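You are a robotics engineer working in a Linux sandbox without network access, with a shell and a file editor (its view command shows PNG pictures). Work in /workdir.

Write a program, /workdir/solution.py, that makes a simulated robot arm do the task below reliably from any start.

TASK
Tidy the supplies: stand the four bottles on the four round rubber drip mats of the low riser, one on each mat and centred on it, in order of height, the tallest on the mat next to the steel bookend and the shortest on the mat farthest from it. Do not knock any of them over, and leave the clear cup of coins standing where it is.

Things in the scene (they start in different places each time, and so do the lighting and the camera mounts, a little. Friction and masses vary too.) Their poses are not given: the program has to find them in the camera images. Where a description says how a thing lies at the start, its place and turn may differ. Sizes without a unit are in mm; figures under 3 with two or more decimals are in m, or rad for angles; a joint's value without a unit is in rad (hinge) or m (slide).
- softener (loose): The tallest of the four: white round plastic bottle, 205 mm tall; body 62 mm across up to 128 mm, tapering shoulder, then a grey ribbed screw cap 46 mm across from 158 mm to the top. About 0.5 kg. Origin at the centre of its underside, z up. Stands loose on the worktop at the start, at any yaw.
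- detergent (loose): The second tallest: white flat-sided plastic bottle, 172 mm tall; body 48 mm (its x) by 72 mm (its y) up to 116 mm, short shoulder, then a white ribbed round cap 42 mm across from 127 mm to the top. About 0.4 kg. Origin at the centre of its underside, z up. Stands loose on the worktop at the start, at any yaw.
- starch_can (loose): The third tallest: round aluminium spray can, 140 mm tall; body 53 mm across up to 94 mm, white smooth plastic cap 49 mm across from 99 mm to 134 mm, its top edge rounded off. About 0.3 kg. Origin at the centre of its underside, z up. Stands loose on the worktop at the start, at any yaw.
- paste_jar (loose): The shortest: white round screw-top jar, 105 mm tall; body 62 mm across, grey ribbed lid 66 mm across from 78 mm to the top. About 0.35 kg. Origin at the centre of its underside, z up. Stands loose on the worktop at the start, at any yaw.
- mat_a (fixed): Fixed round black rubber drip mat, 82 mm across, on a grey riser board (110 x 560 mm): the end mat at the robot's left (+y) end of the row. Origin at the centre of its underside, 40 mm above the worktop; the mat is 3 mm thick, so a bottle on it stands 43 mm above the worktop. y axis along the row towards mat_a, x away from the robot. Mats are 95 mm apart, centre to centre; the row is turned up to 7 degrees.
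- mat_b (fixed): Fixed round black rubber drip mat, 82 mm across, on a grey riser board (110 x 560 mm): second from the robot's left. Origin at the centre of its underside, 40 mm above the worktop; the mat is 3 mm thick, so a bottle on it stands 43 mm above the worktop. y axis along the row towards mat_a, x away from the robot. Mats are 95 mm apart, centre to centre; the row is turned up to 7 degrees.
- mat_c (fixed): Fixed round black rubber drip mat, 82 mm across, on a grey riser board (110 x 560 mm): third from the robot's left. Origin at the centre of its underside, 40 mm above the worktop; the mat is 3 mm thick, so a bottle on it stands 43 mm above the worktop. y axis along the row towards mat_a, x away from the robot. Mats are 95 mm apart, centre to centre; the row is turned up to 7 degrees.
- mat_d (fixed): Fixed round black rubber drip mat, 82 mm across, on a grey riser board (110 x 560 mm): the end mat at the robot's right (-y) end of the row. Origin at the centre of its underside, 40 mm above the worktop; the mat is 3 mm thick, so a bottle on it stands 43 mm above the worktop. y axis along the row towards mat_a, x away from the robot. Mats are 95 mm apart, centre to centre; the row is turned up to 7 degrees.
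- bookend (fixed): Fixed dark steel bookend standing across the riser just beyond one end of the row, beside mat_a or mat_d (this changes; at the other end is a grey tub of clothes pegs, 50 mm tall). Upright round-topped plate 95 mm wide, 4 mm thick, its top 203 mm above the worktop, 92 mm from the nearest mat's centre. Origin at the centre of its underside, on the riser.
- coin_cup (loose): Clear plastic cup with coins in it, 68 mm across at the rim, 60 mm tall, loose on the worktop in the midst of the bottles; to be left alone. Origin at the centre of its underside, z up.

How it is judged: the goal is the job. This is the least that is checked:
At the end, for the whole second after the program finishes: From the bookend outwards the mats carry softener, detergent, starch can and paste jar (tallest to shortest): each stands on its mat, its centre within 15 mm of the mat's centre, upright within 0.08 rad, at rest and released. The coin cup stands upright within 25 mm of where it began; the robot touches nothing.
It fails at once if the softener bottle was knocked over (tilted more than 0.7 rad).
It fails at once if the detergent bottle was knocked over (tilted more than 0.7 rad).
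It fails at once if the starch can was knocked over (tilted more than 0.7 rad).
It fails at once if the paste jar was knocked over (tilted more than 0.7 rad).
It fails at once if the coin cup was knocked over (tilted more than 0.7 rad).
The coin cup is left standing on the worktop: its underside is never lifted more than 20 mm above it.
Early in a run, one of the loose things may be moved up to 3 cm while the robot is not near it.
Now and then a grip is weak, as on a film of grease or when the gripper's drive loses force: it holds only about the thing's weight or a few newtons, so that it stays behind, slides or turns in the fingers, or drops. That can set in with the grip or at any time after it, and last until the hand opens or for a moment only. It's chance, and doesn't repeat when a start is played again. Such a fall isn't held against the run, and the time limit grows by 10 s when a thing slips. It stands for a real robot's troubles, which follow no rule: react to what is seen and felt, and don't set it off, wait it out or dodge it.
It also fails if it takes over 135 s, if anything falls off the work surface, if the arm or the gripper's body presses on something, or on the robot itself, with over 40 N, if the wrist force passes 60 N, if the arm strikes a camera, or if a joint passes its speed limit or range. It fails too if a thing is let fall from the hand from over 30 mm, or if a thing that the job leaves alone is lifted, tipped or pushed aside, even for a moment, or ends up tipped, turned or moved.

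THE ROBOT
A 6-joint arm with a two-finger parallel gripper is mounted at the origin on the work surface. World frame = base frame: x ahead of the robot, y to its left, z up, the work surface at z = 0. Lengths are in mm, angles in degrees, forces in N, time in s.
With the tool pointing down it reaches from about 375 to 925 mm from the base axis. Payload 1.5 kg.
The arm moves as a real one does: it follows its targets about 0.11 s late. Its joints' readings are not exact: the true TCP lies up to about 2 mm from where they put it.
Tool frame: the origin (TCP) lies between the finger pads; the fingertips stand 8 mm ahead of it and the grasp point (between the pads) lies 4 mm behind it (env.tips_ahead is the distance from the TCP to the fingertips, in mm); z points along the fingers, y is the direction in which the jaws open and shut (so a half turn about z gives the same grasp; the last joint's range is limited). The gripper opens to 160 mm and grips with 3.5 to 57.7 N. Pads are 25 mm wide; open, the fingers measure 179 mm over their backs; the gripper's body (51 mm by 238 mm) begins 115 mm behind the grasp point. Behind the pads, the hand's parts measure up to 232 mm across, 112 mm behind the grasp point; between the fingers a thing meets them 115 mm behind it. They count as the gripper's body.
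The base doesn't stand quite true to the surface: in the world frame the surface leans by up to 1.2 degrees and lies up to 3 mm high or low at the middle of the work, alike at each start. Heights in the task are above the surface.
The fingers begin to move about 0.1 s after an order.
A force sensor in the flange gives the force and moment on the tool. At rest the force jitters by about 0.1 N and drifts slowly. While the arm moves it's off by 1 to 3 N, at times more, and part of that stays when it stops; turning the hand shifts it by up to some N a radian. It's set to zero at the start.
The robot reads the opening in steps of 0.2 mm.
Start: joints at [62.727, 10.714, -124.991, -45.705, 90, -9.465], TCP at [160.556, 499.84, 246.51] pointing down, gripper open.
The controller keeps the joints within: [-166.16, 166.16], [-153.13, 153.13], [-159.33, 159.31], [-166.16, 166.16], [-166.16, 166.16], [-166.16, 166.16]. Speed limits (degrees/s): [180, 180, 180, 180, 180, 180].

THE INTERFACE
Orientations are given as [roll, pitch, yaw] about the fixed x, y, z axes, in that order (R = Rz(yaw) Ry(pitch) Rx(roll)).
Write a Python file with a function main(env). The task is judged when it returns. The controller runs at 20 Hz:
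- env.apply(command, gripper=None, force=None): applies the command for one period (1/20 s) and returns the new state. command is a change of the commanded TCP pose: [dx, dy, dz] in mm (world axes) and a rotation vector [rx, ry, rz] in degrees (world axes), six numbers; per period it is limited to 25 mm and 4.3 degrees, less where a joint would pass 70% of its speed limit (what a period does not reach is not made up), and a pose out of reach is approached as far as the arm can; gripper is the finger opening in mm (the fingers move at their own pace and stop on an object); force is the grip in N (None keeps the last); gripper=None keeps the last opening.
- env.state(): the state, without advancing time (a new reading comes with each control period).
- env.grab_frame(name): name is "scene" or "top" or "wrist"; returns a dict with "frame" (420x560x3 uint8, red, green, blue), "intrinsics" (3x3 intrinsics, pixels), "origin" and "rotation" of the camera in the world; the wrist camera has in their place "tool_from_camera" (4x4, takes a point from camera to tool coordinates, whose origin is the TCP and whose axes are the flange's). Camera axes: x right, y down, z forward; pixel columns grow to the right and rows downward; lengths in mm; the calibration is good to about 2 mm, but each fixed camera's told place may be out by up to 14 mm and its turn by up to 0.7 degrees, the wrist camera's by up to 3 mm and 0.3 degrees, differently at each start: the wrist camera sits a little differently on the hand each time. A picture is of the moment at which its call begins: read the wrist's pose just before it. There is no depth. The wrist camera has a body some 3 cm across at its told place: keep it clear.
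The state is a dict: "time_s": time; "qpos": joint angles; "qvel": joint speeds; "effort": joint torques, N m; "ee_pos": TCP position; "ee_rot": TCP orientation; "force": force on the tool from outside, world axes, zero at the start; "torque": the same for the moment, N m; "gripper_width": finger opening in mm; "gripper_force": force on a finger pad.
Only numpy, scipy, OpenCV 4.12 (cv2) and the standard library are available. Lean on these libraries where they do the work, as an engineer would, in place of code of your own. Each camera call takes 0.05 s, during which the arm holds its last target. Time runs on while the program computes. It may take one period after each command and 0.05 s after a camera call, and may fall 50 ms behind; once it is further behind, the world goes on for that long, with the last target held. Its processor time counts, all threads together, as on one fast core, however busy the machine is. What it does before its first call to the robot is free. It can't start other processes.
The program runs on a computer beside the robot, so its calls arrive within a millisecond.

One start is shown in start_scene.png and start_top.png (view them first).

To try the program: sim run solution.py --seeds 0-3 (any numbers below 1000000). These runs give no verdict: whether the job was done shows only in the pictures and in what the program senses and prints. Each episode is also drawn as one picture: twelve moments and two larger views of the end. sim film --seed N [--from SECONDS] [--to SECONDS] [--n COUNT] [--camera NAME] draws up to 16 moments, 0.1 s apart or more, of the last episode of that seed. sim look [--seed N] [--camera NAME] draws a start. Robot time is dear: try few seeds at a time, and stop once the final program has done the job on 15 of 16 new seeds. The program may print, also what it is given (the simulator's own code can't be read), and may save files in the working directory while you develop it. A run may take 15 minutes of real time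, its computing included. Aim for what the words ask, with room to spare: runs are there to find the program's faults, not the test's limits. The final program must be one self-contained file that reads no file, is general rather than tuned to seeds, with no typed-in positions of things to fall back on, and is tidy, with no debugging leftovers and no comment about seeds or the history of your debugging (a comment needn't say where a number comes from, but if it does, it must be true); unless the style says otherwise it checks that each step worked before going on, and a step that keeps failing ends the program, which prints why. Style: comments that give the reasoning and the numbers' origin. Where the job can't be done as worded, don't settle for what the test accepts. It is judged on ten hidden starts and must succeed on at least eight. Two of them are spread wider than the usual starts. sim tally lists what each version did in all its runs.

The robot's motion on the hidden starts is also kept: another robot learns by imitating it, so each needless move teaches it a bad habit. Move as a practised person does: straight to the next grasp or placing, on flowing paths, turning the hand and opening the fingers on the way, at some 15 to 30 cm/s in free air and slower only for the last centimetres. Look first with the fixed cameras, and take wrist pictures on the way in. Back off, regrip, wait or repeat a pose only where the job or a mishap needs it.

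View /workdir/start_scene.png

View /workdir/start_top.png

```bash
cd /workdir; ls -la; sim --help; nproc; python3 -c "import numpy,scipy,cv2;print(numpy.__version__,scipy.__version__,cv2.__version__)"; python3 -c "import matplotlib"
```

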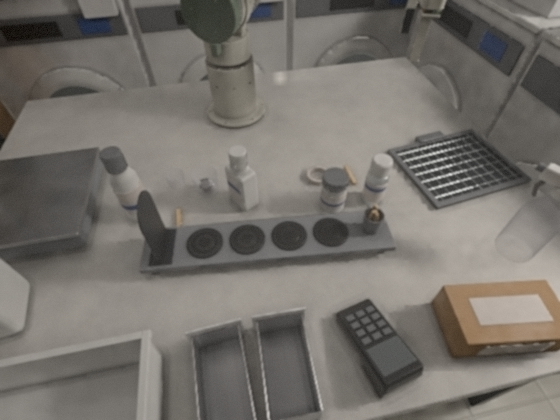

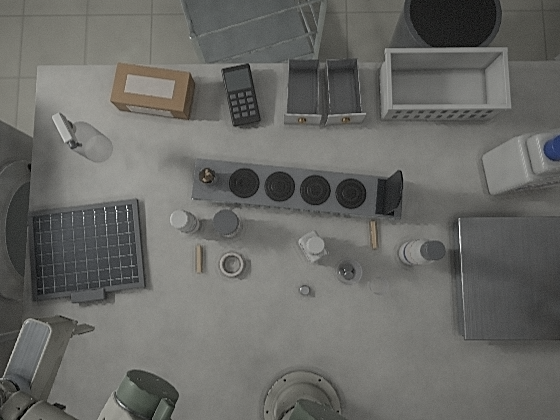

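```text
total 616
drwxr-xr-x  3 agent agent   4096 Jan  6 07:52 .
drwxr-xr-x 23 root  root    4096 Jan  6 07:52 ..
drwxr-xr-x  2 agent agent   4096 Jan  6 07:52 pics
-rw-r--r--  1 agent agent 283878 Jan  1  1970 start_scene.png
-rw-r--r--  1 agent agent 330552 Jan  1  1970 start_top.png
usage: sim [-h] {run,look,film,tally} ...

positional arguments:
  {run,look,film,tally}

options:
  -h, --help            show this help message and exit
4
2.3.5 1.16.1 4.12.0
Traceback (most recent call last):
  File "<string>", line 1, in <module>
    import matplotlib
ModuleNotFoundError: No module named 'matplotlib'
```

```bash
cd /workdir; for c in run look film tally; do sim $c --help; done; ls pics; sim look --seed 1; sim look --seed 2 --camera top; ls pics
```

```text
usage: sim run [-h] [--seeds SEEDS] [--film] program

positional arguments:
  program

options:
  -h, --help     show this help message and exit
  --seeds SEEDS
  --film
usage: sim look [-h] [--seed SEED] [--camera CAMERA]

options:
  -h, --help       show this help message and exit
  --seed SEED
  --camera CAMERA
usage: sim film [-h] [--seed SEED] [--from START] [--to STOP] [--n N]
                [--camera CAMERA]

options:
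  -h, --help       show this help message and exit
  --seed SEED
  --from START
  --to STOP
  --n N
  --camera CAMERA
usage: sim tally [-h] [program]

positional arguments:
  program

options:
  -h, --help  show this help message and exit
picture: /workdir/pics/look_1.png
picture: /workdir/pics/look_2.png
look_1.png
look_2.png
```

```bash
cd /workdir; mkdir -p data; cat > cap.py <<'E'
import numpy as np, pickle, os, time
def main(env):
    s=env.state()
    d={'state':s}
    for n in ('top','scene','wrist'):
        d[n]=env.grab_frame(n)
    d['top2']=env.grab_frame('top')
    print(s, [a for a in dir(env) if not a.startswith('_')], env.tips_ahead)
    for n in ('top','scene','wrist'):
        print(n,{k:np.round(v,3).tolist() for k,v in d[n].items() if k!='frame'})
    pickle.dump(d,open('data/cap_%d.pkl'%time.time_ns(),'wb'))
E
time sim run cap.py --seeds 0-3; ls data pics
```

View /workdir/pics/look_1.png

```text
seed 0: ran (1.5 s)
  peaks (forces smoothed over 0.04 s; joint_speed as a share of its limit): {'wrist_N': 0.14, 'joint_speed': 0.0}
  printed:
    {'time_s': 0.0, 'qpos': array([  62.71803111,   10.71803507, -125.45782638,  -45.37396787,
             89.99541864,   -9.46580205]), 'qvel': array([ 0.01851106,  0.01174619, -0.10863627,  0.02013688, -0.04850872,
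           -0.02451319]), 'effort': array([ 5.22683502e-01, -3.44609758e+01,  1.96202390e+01, -5.01483370e+00,
            2.18786703e-02,  8.60798903e-03]), 'ee_pos': array([158.04348632, 494.73496467, 241.73396837]), 'ee_rot': array([-179.87263205,    0.79172769,   72.18474524]), 'force': array([0., 0., 0.]), 'torque': array([-7.14959641e-05, -1.00597106e-03,  6.08522354e-04]), 'gripper_force': 0.0, 'gripper_width': 159.98399999999998} ['Unreachable', 'apply', 'grab_frame', 'state', 'tips_ahead'] 8.0
    top {'intrinsics': [[448.418, 0.0, 275.602], [0.0, 448.418, 214.902], [0.0, 0.0, 1.0]], 'origin': [365.226, 67.746, 1191.263], 'rotation': [-173.339, -0.544, -90.752]}
    scene {'intrinsics': [[331.312, 0.0, 278.265], [0.0, 331.312, 203.411], [0.0, 0.0, 1.0]], 'origin': [991.776, -37.246, 696.05], 'rotation': [-140.706, -0.233, 78.572]}
    wrist {'intrinsics': [[337.683, 0.0, 284.742], [0.0, 337.683, 208.542], [0.0, 0.0, 1.0]], 'tool_from_camera': [[0.0, -0.969, -0.246, 78.453], [1.0, 0.0, 0.0, 3.924], [0.0, -0.246, 0.969, -191.449], [0.0, 0.0, 0.0, 1.0]]}
seed 1: ran (1.5 s)
  peaks (forces smoothed over 0.04 s; joint_speed as a share of its limit): {'wrist_N': 0.14, 'joint_speed': 0.0}
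  printed:
    {'time_s': 0.0, 'qpos': array([  62.7183318 ,   10.71831063, -125.45824571,  -45.37426717,
             89.99550358,   -9.46500673]), 'qvel': array([-0.01794199,  0.03744305, -0.10086146,  0.03988211,  0.05292875,
            0.02148219]), 'effort': array([ 5.27407097e-01, -3.44895394e+01,  1.96310199e+01, -5.01159884e+00,
            4.59490568e-02,  2.01795038e-02]), 'ee_pos': array([158.03925478, 494.73348752, 241.72938821]), 'ee_rot': array([-179.87249419,    0.7921057 ,   72.1842514 ]), 'force': array([0., 0., 0.]), 'torque': array([0.01165978, 0.00777274, 0.00439353]), 'gripper_force': 0.0, 'gripper_width': 159.98399999999998} ['Unreachable', 'apply', 'grab_frame', 'state', 'tips_ahead'] 8.0
    top {'intrinsics': [[448.418, 0.0, 275.602], [0.0, 448.418, 214.902], [0.0, 0.0, 1.0]], 'origin': [337.596, 81.458, 1205.419], 'rotation': [-172.762, 0.013, -91.131]}
    scene {'intrinsics': [[331.312, 0.0, 278.265], [0.0, 331.312, 203.411], [0.0, 0.0, 1.0]], 'origin': [998.76, -56.705, 650.279], 'rotation': [-139.008, -0.387, 75.77]}
    wrist {'intrinsics': [[337.683, 0.0, 284.742], [0.0, 337.683, 208.542], [0.0, 0.0, 1.0]], 'tool_from_camera': [[0.0, -0.969, -0.246, 78.453], [1.0, 0.0, 0.0, 3.926], [0.0, -0.246, 0.969, -191.447], [0.0, 0.0, 0.0, 1.0]]}
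seed 2: ran (1.5 s)
  peaks (forces smoothed over 0.04 s; joint_speed as a share of its limit): {'wrist_N': 0.14, 'joint_speed': 0.0}
  printed:
    {'time_s': 0.0, 'qpos': array([  62.71873652,   10.71832092, -125.45805232,  -45.37399591,
             89.99517644,   -9.4647655 ]), 'qvel': array([-0.02451563,  0.00453101, -0.02232527,  0.0610954 ,  0.02738634,
           -0.06327414]), 'effort': array([ 5.22761754e-01, -3.45087401e+01,  1.96193877e+01, -5.01526794e+00,
            2.38551720e-02, -1.57955996e-02]), 'ee_pos': array([158.03731235, 494.73428559, 241.72980131]), 'ee_rot': array([-179.8728057 ,    0.79224699,   72.18441518]), 'force': array([0., 0., 0.]), 'torque': array([-0.00017899,  0.00169391,  0.00127737]), 'gripper_force': 0.0, 'gripper_width': 159.98399999999998} ['Unreachable', 'apply', 'grab_frame', 'state', 'tips_ahead'] 8.0
    top {'intrinsics': [[448.418, 0.0, 275.602], [0.0, 448.418, 214.902], [0.0, 0.0, 1.0]], 'origin': [355.811, 94.707, 1219.848], 'rotation': [-172.859, -1.877, -89.266]}
    scene {'intrinsics': [[331.312, 0.0, 278.265], [0.0, 331.312, 203.411], [0.0, 0.0, 1.0]], 'origin': [1008.872, -24.827, 674.052], 'rotation': [-140.429, 0.76, 79.661]}
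    wrist {'intrinsics': [[337.683, 0.0, 284.742], [0.0, 337.683, 208.542], [0.0, 0.0, 1.0]], 'tool_from_camera': [[0.0, -0.969, -0.246, 78.457], [1.0, 0.0, 0.0, 3.927], [0.0, -0.246, 0.969, -191.444], [0.0, 0.0, 0.0, 1.0]]}
seed 3: ran (1.5 s)
  peaks (forces smoothed over 0.04 s; joint_speed as a share of its limit): {'wrist_N': 0.14, 'joint_speed': 0.0}
  printed:
    {'time_s': 0.0, 'qpos': array([  62.71844489,   10.71826682, -125.45835264,  -45.37403008,
             89.99590827,   -9.46516516]), 'qvel': array([-0.03319684,  0.05448872, -0.0500781 ,  0.07158868, -0.01496843,
           -0.05089502]), 'effort': array([ 5.04530601e-01, -3.45409993e+01,  1.96144804e+01, -4.99083021e+00,
            3.41340581e-02, -3.22871343e-03]), 'ee_pos': array([158.03568611, 494.73289024, 241.72813099]), 'ee_rot': array([-179.87204344,    0.79233492,   72.18452347]), 'force': array([0., 0., 0.]), 'torque': array([-0.00917909,  0.0014377 ,  0.00699746]), 'gripper_force': 0.0, 'gripper_width': 159.98399999999998} ['Unreachable', 'apply', 'grab_frame', 'state', 'tips_ahead'] 8.0
    top {'intrinsics': [[448.418, 0.0, 275.602], [0.0, 448.418, 214.902], [0.0, 0.0, 1.0]], 'origin': [367.919, 78.401, 1219.399], 'rotation': [-174.782, -0.274, -88.644]}
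    scene {'intrinsics': [[331.312, 0.0, 278.265], [0.0, 331.312, 203.411], [0.0, 0.0, 1.0]], 'origin': [1010.668, -38.445, 676.049], 'rotation': [-140.575, 0.69, 78.626]}
    wrist {'intrinsics': [[337.683, 0.0, 284.742], [0.0, 337.683, 208.542], [0.0, 0.0, 1.0]], 'tool_from_camera': [[0.0, -0.969, -0.246, 78.454], [1.0, 0.0, 0.0, 3.925], [0.0, -0.246, 0.969, -191.448], [0.0, 0.0, 0.0, 1.0]]}
4 run
data:
cap_1799222040472318152.pkl
cap_1799222040918601616.pkl
cap_1799222042297031587.pkl
cap_1799222042311827481.pkl

pics:
look_1.png
look_2.png

real	0m13.168s
user	0m0.041s
sys	0m0.012s
```

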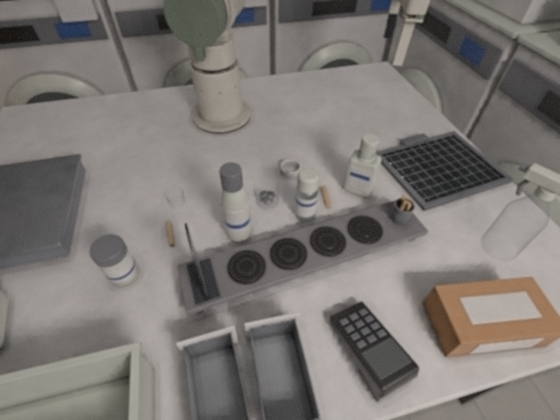

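```bash
cd /workdir; rm data/*; cat > cap.py <<'E'
import numpy as np, pickle, os, time
def main(env):
    d={'state':env.state()}
    for n in ('top','scene','wrist'):
        d[n]=env.grab_frame(n)
    d['top2']=env.grab_frame('top')
    k='%d'%int(d['top']['origin'][0]*1000)
    print('KEY',k)
    pickle.dump(d,open('data/k_%s.pkl'%k,'wb'))
E
sim run cap.py --seeds 0-23 > cap.log; python3 - <<'E'
import re,os
for s,k in re.findall(r'seed (\d+):.*?KEY (\d+)',open('cap.log').read(),re.S): os.rename(f'data/k_{k}.pkl',f'data/s{s}.pkl')
import pickle,cv2,numpy as np
D=[pickle.load(open(f'data/s{i}.pkl','rb')) for i in range(24)]
for j in range(2):
  im=[d['top']['frame'][110:340,90:510,::-1] for d in D[j*12:j*12+12]]
  cv2.imwrite(f'pics/tops{j}.png',cv2.resize(np.vstack([np.hstack(im[i*3:i*3+3]) for i in range(4)]),None,fx=1.4,fy=1.4,interpolation=cv2.INTER_CUBIC))
  im=[d['scene']['frame'][100:330,50:470,::-1] for d in D[j*12:j*12+12]]
  cv2.imwrite(f'pics/scs{j}.png',cv2.resize(np.vstack([np.hstack(im[i*3:i*3+3]) for i in range(4)]),None,fx=1.4,fy=1.4,interpolation=cv2.INTER_CUBIC))
cv2.imwrite('pics/w.png',D[0]['wrist']['frame'][:,:,::-1])
E
```

View /workdir/pics/tops0.png

View /workdir/pics/scs0.png

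View /workdir/pics/tops1.png

View /workdir/pics/w.png

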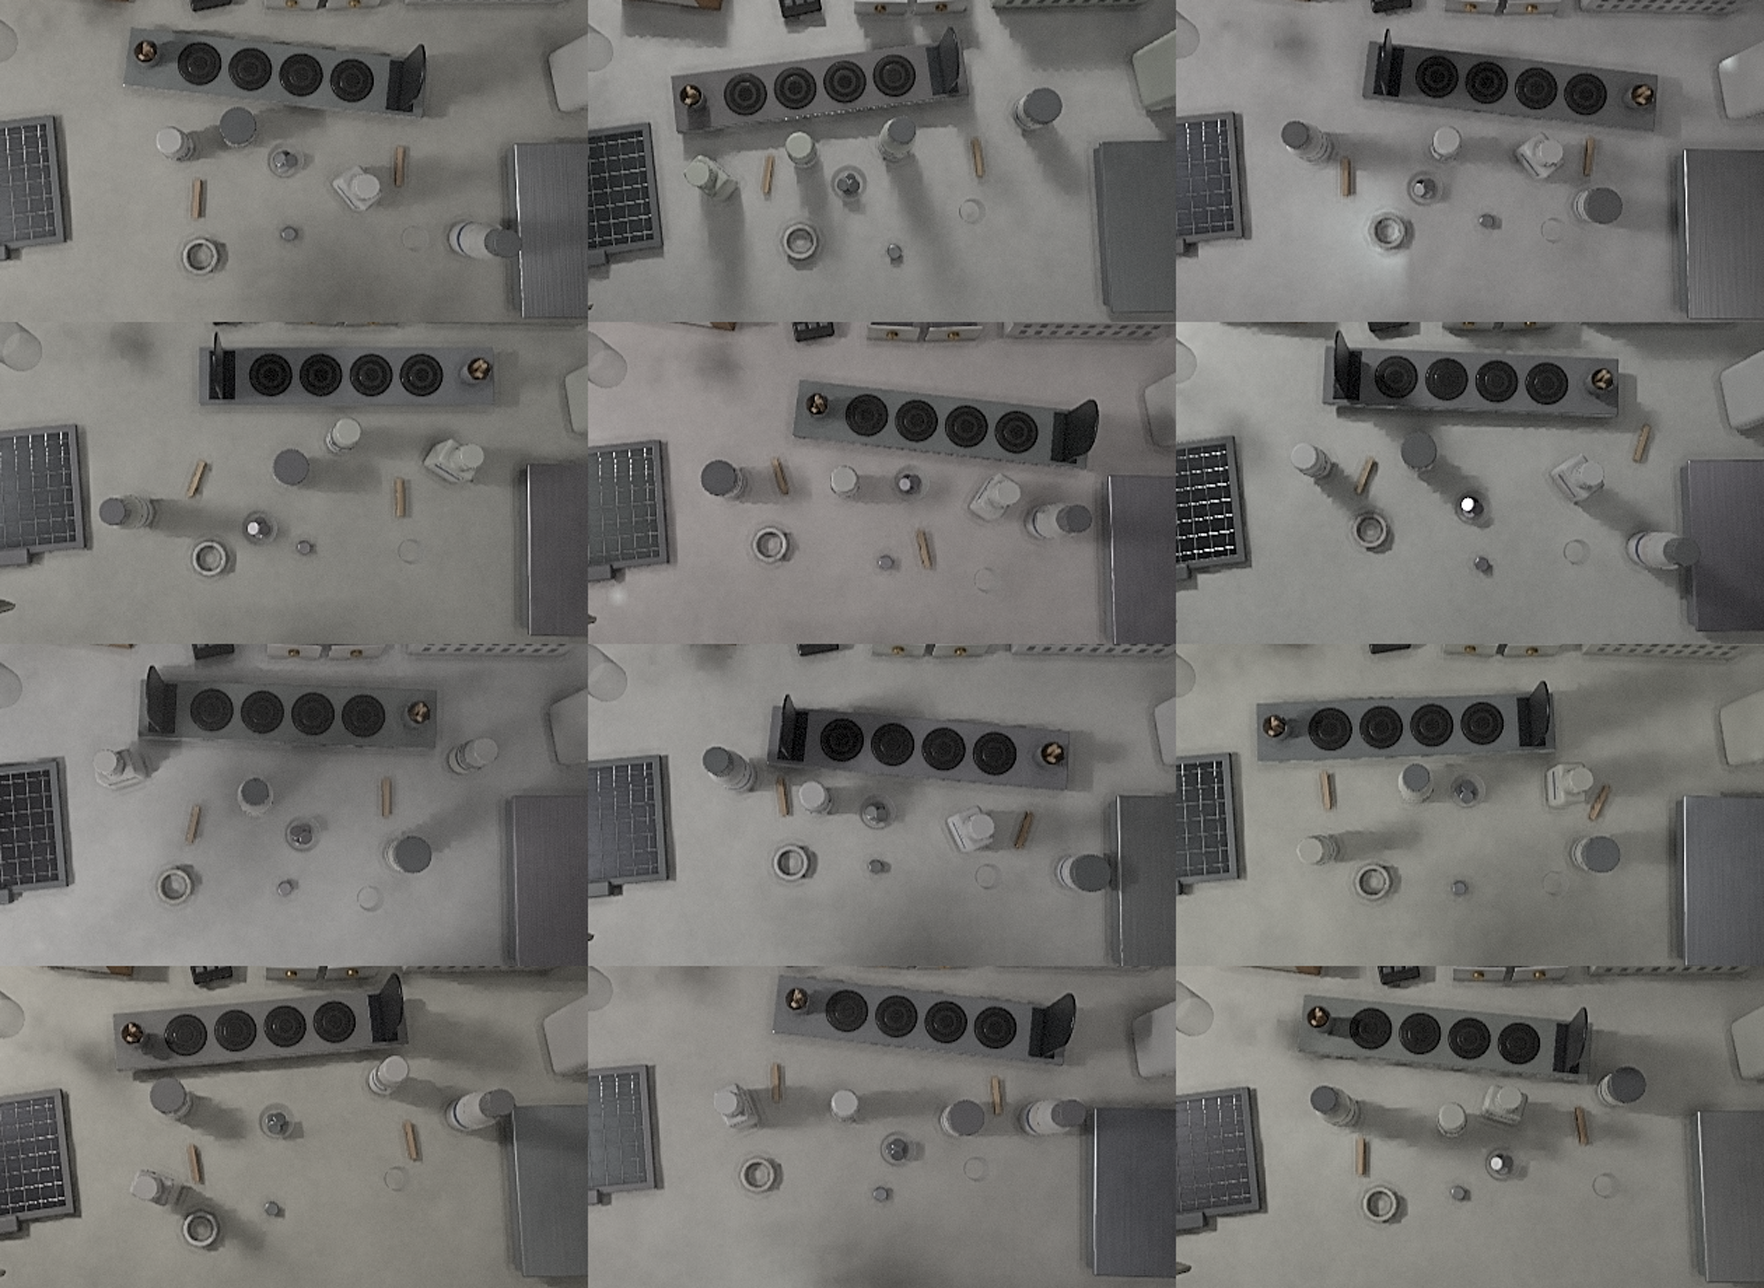

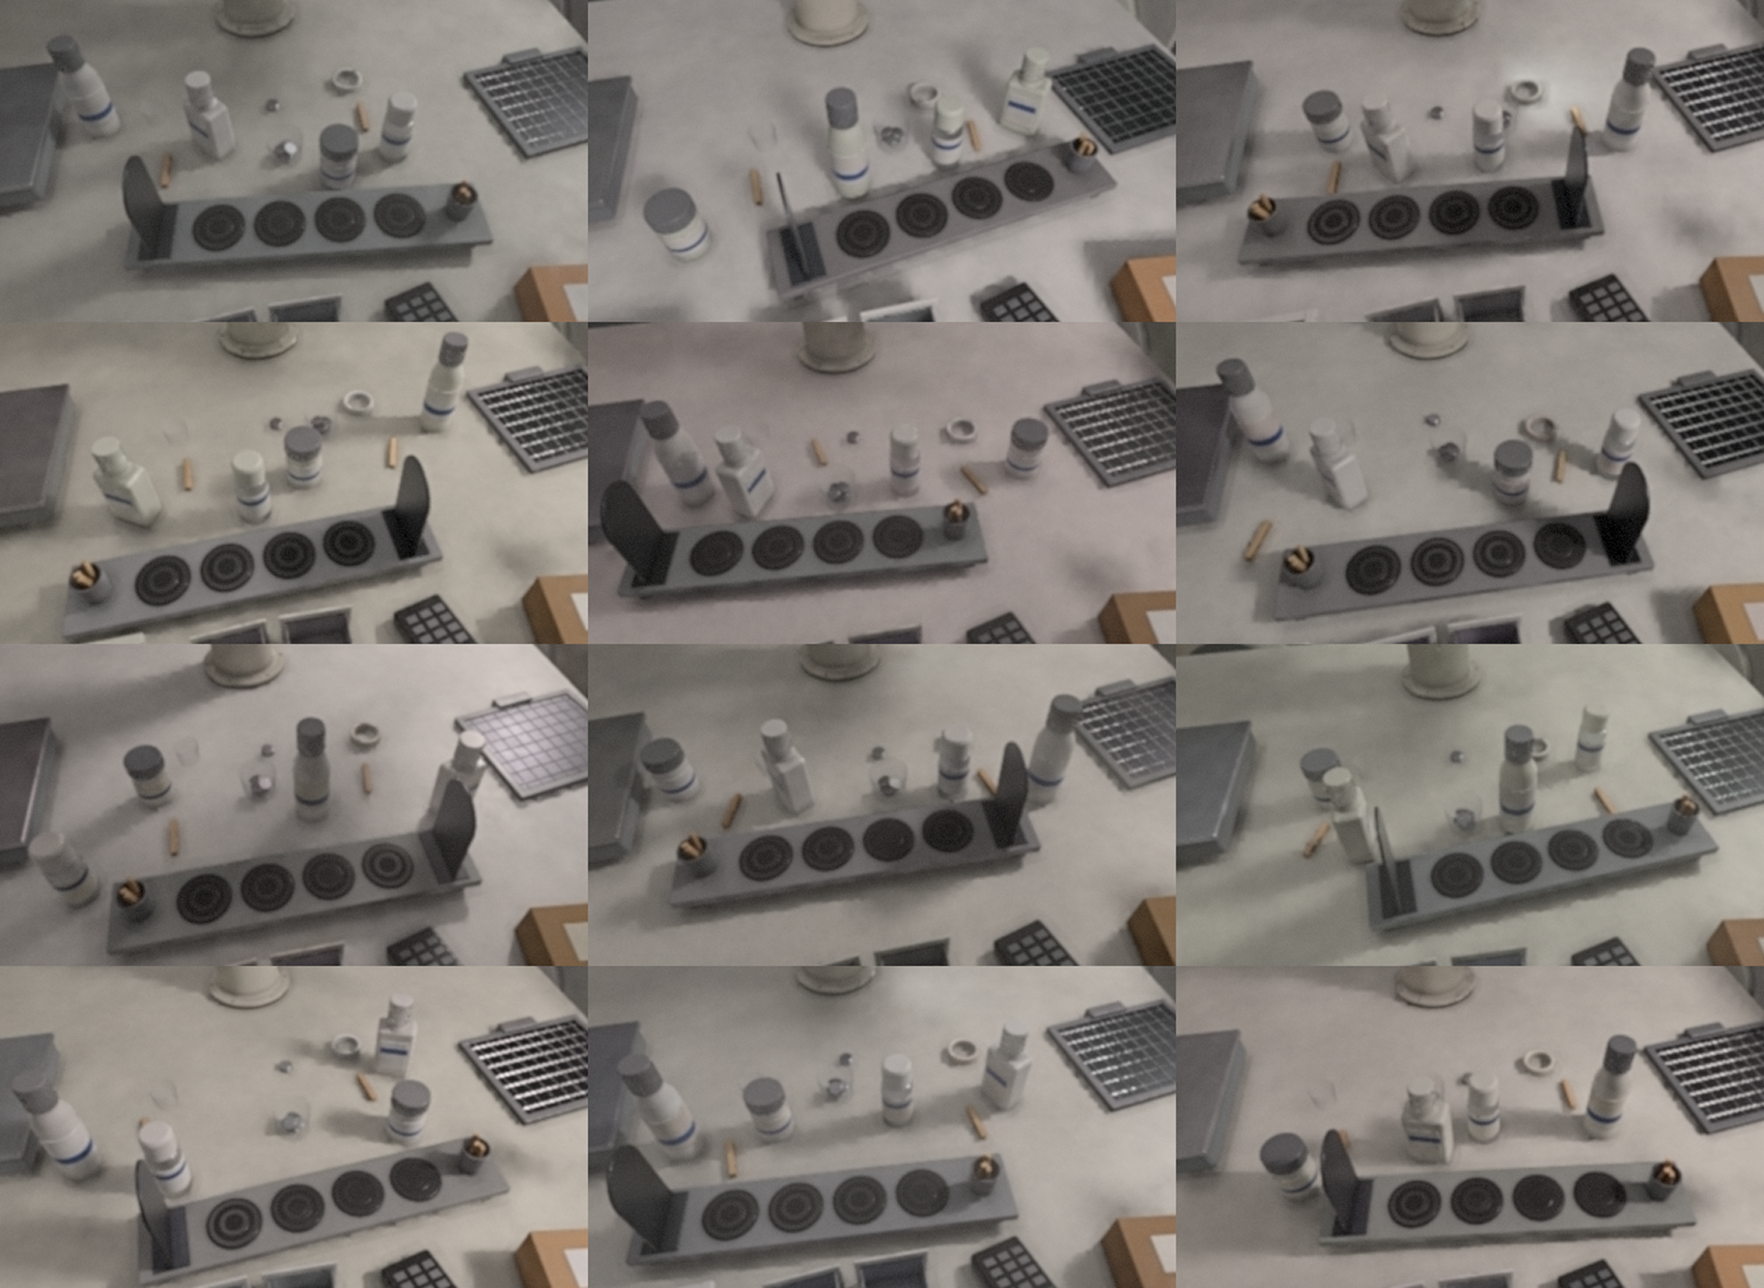

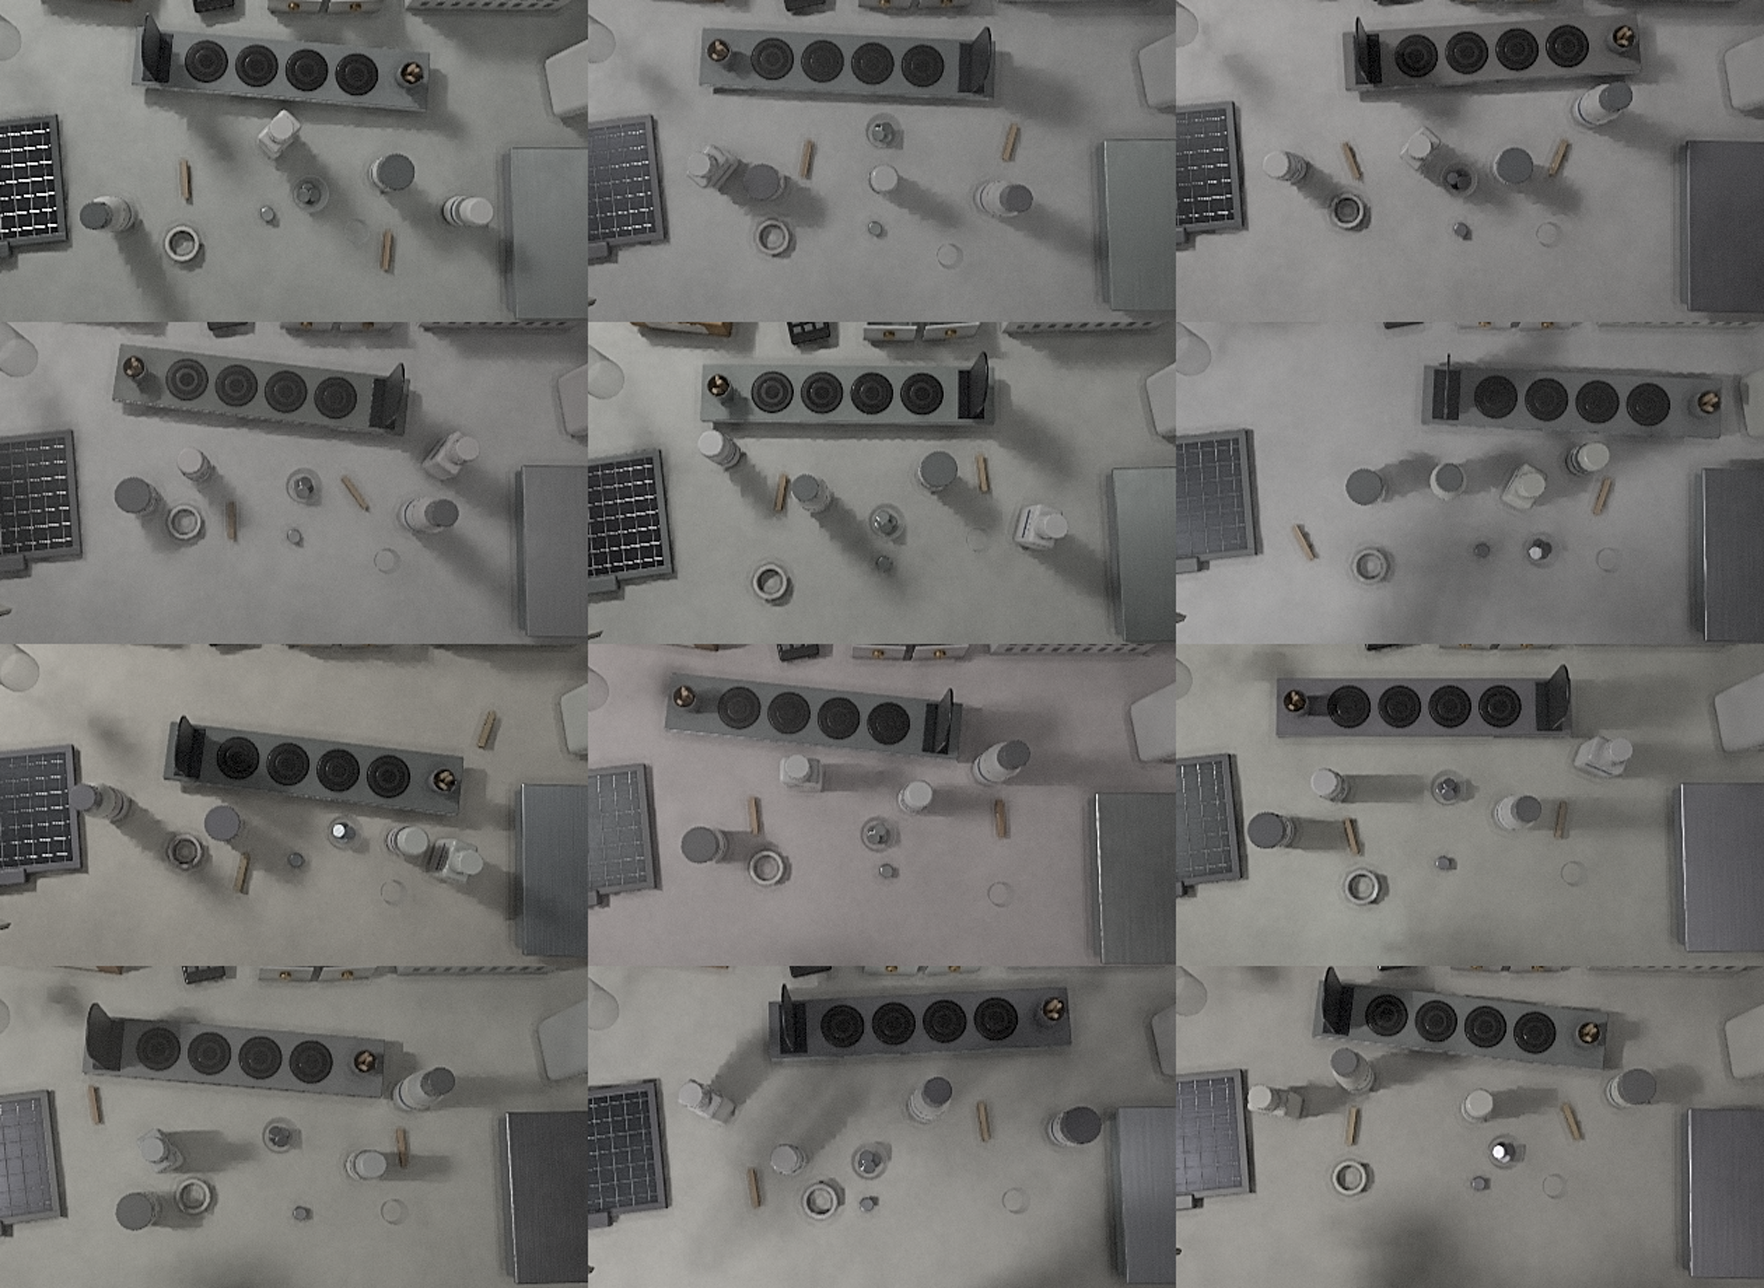

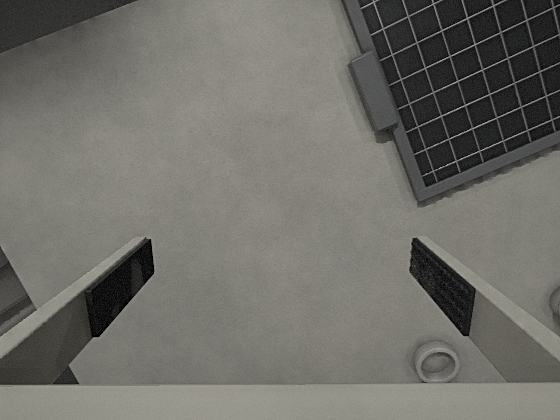

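```bash
cd /workdir; python3 - <<'E'
import pickle,cv2,numpy as np
D=[pickle.load(open(f'data/s{i}.pkl','rb')) for i in (1,6)]
r=[]
for d in D:
  a=d['top']['frame'][140:320,120:460,::-1]; b=d['scene']['frame'][110:290,80:420,::-1]
  r.append(np.hstack([a,b]))
cv2.imwrite('pics/z.png',cv2.resize(cv2.convertScaleAbs(np.vstack(r),alpha=1.5,beta=-20),None,fx=2.8,fy=2.8,interpolation=cv2.INTER_CUBIC))
d=D[0]; print((d['top']['frame'].astype(float)-d['top2']['frame']).std())
E
```

View /workdir/pics/z.png

```text
3.465351464838971
```

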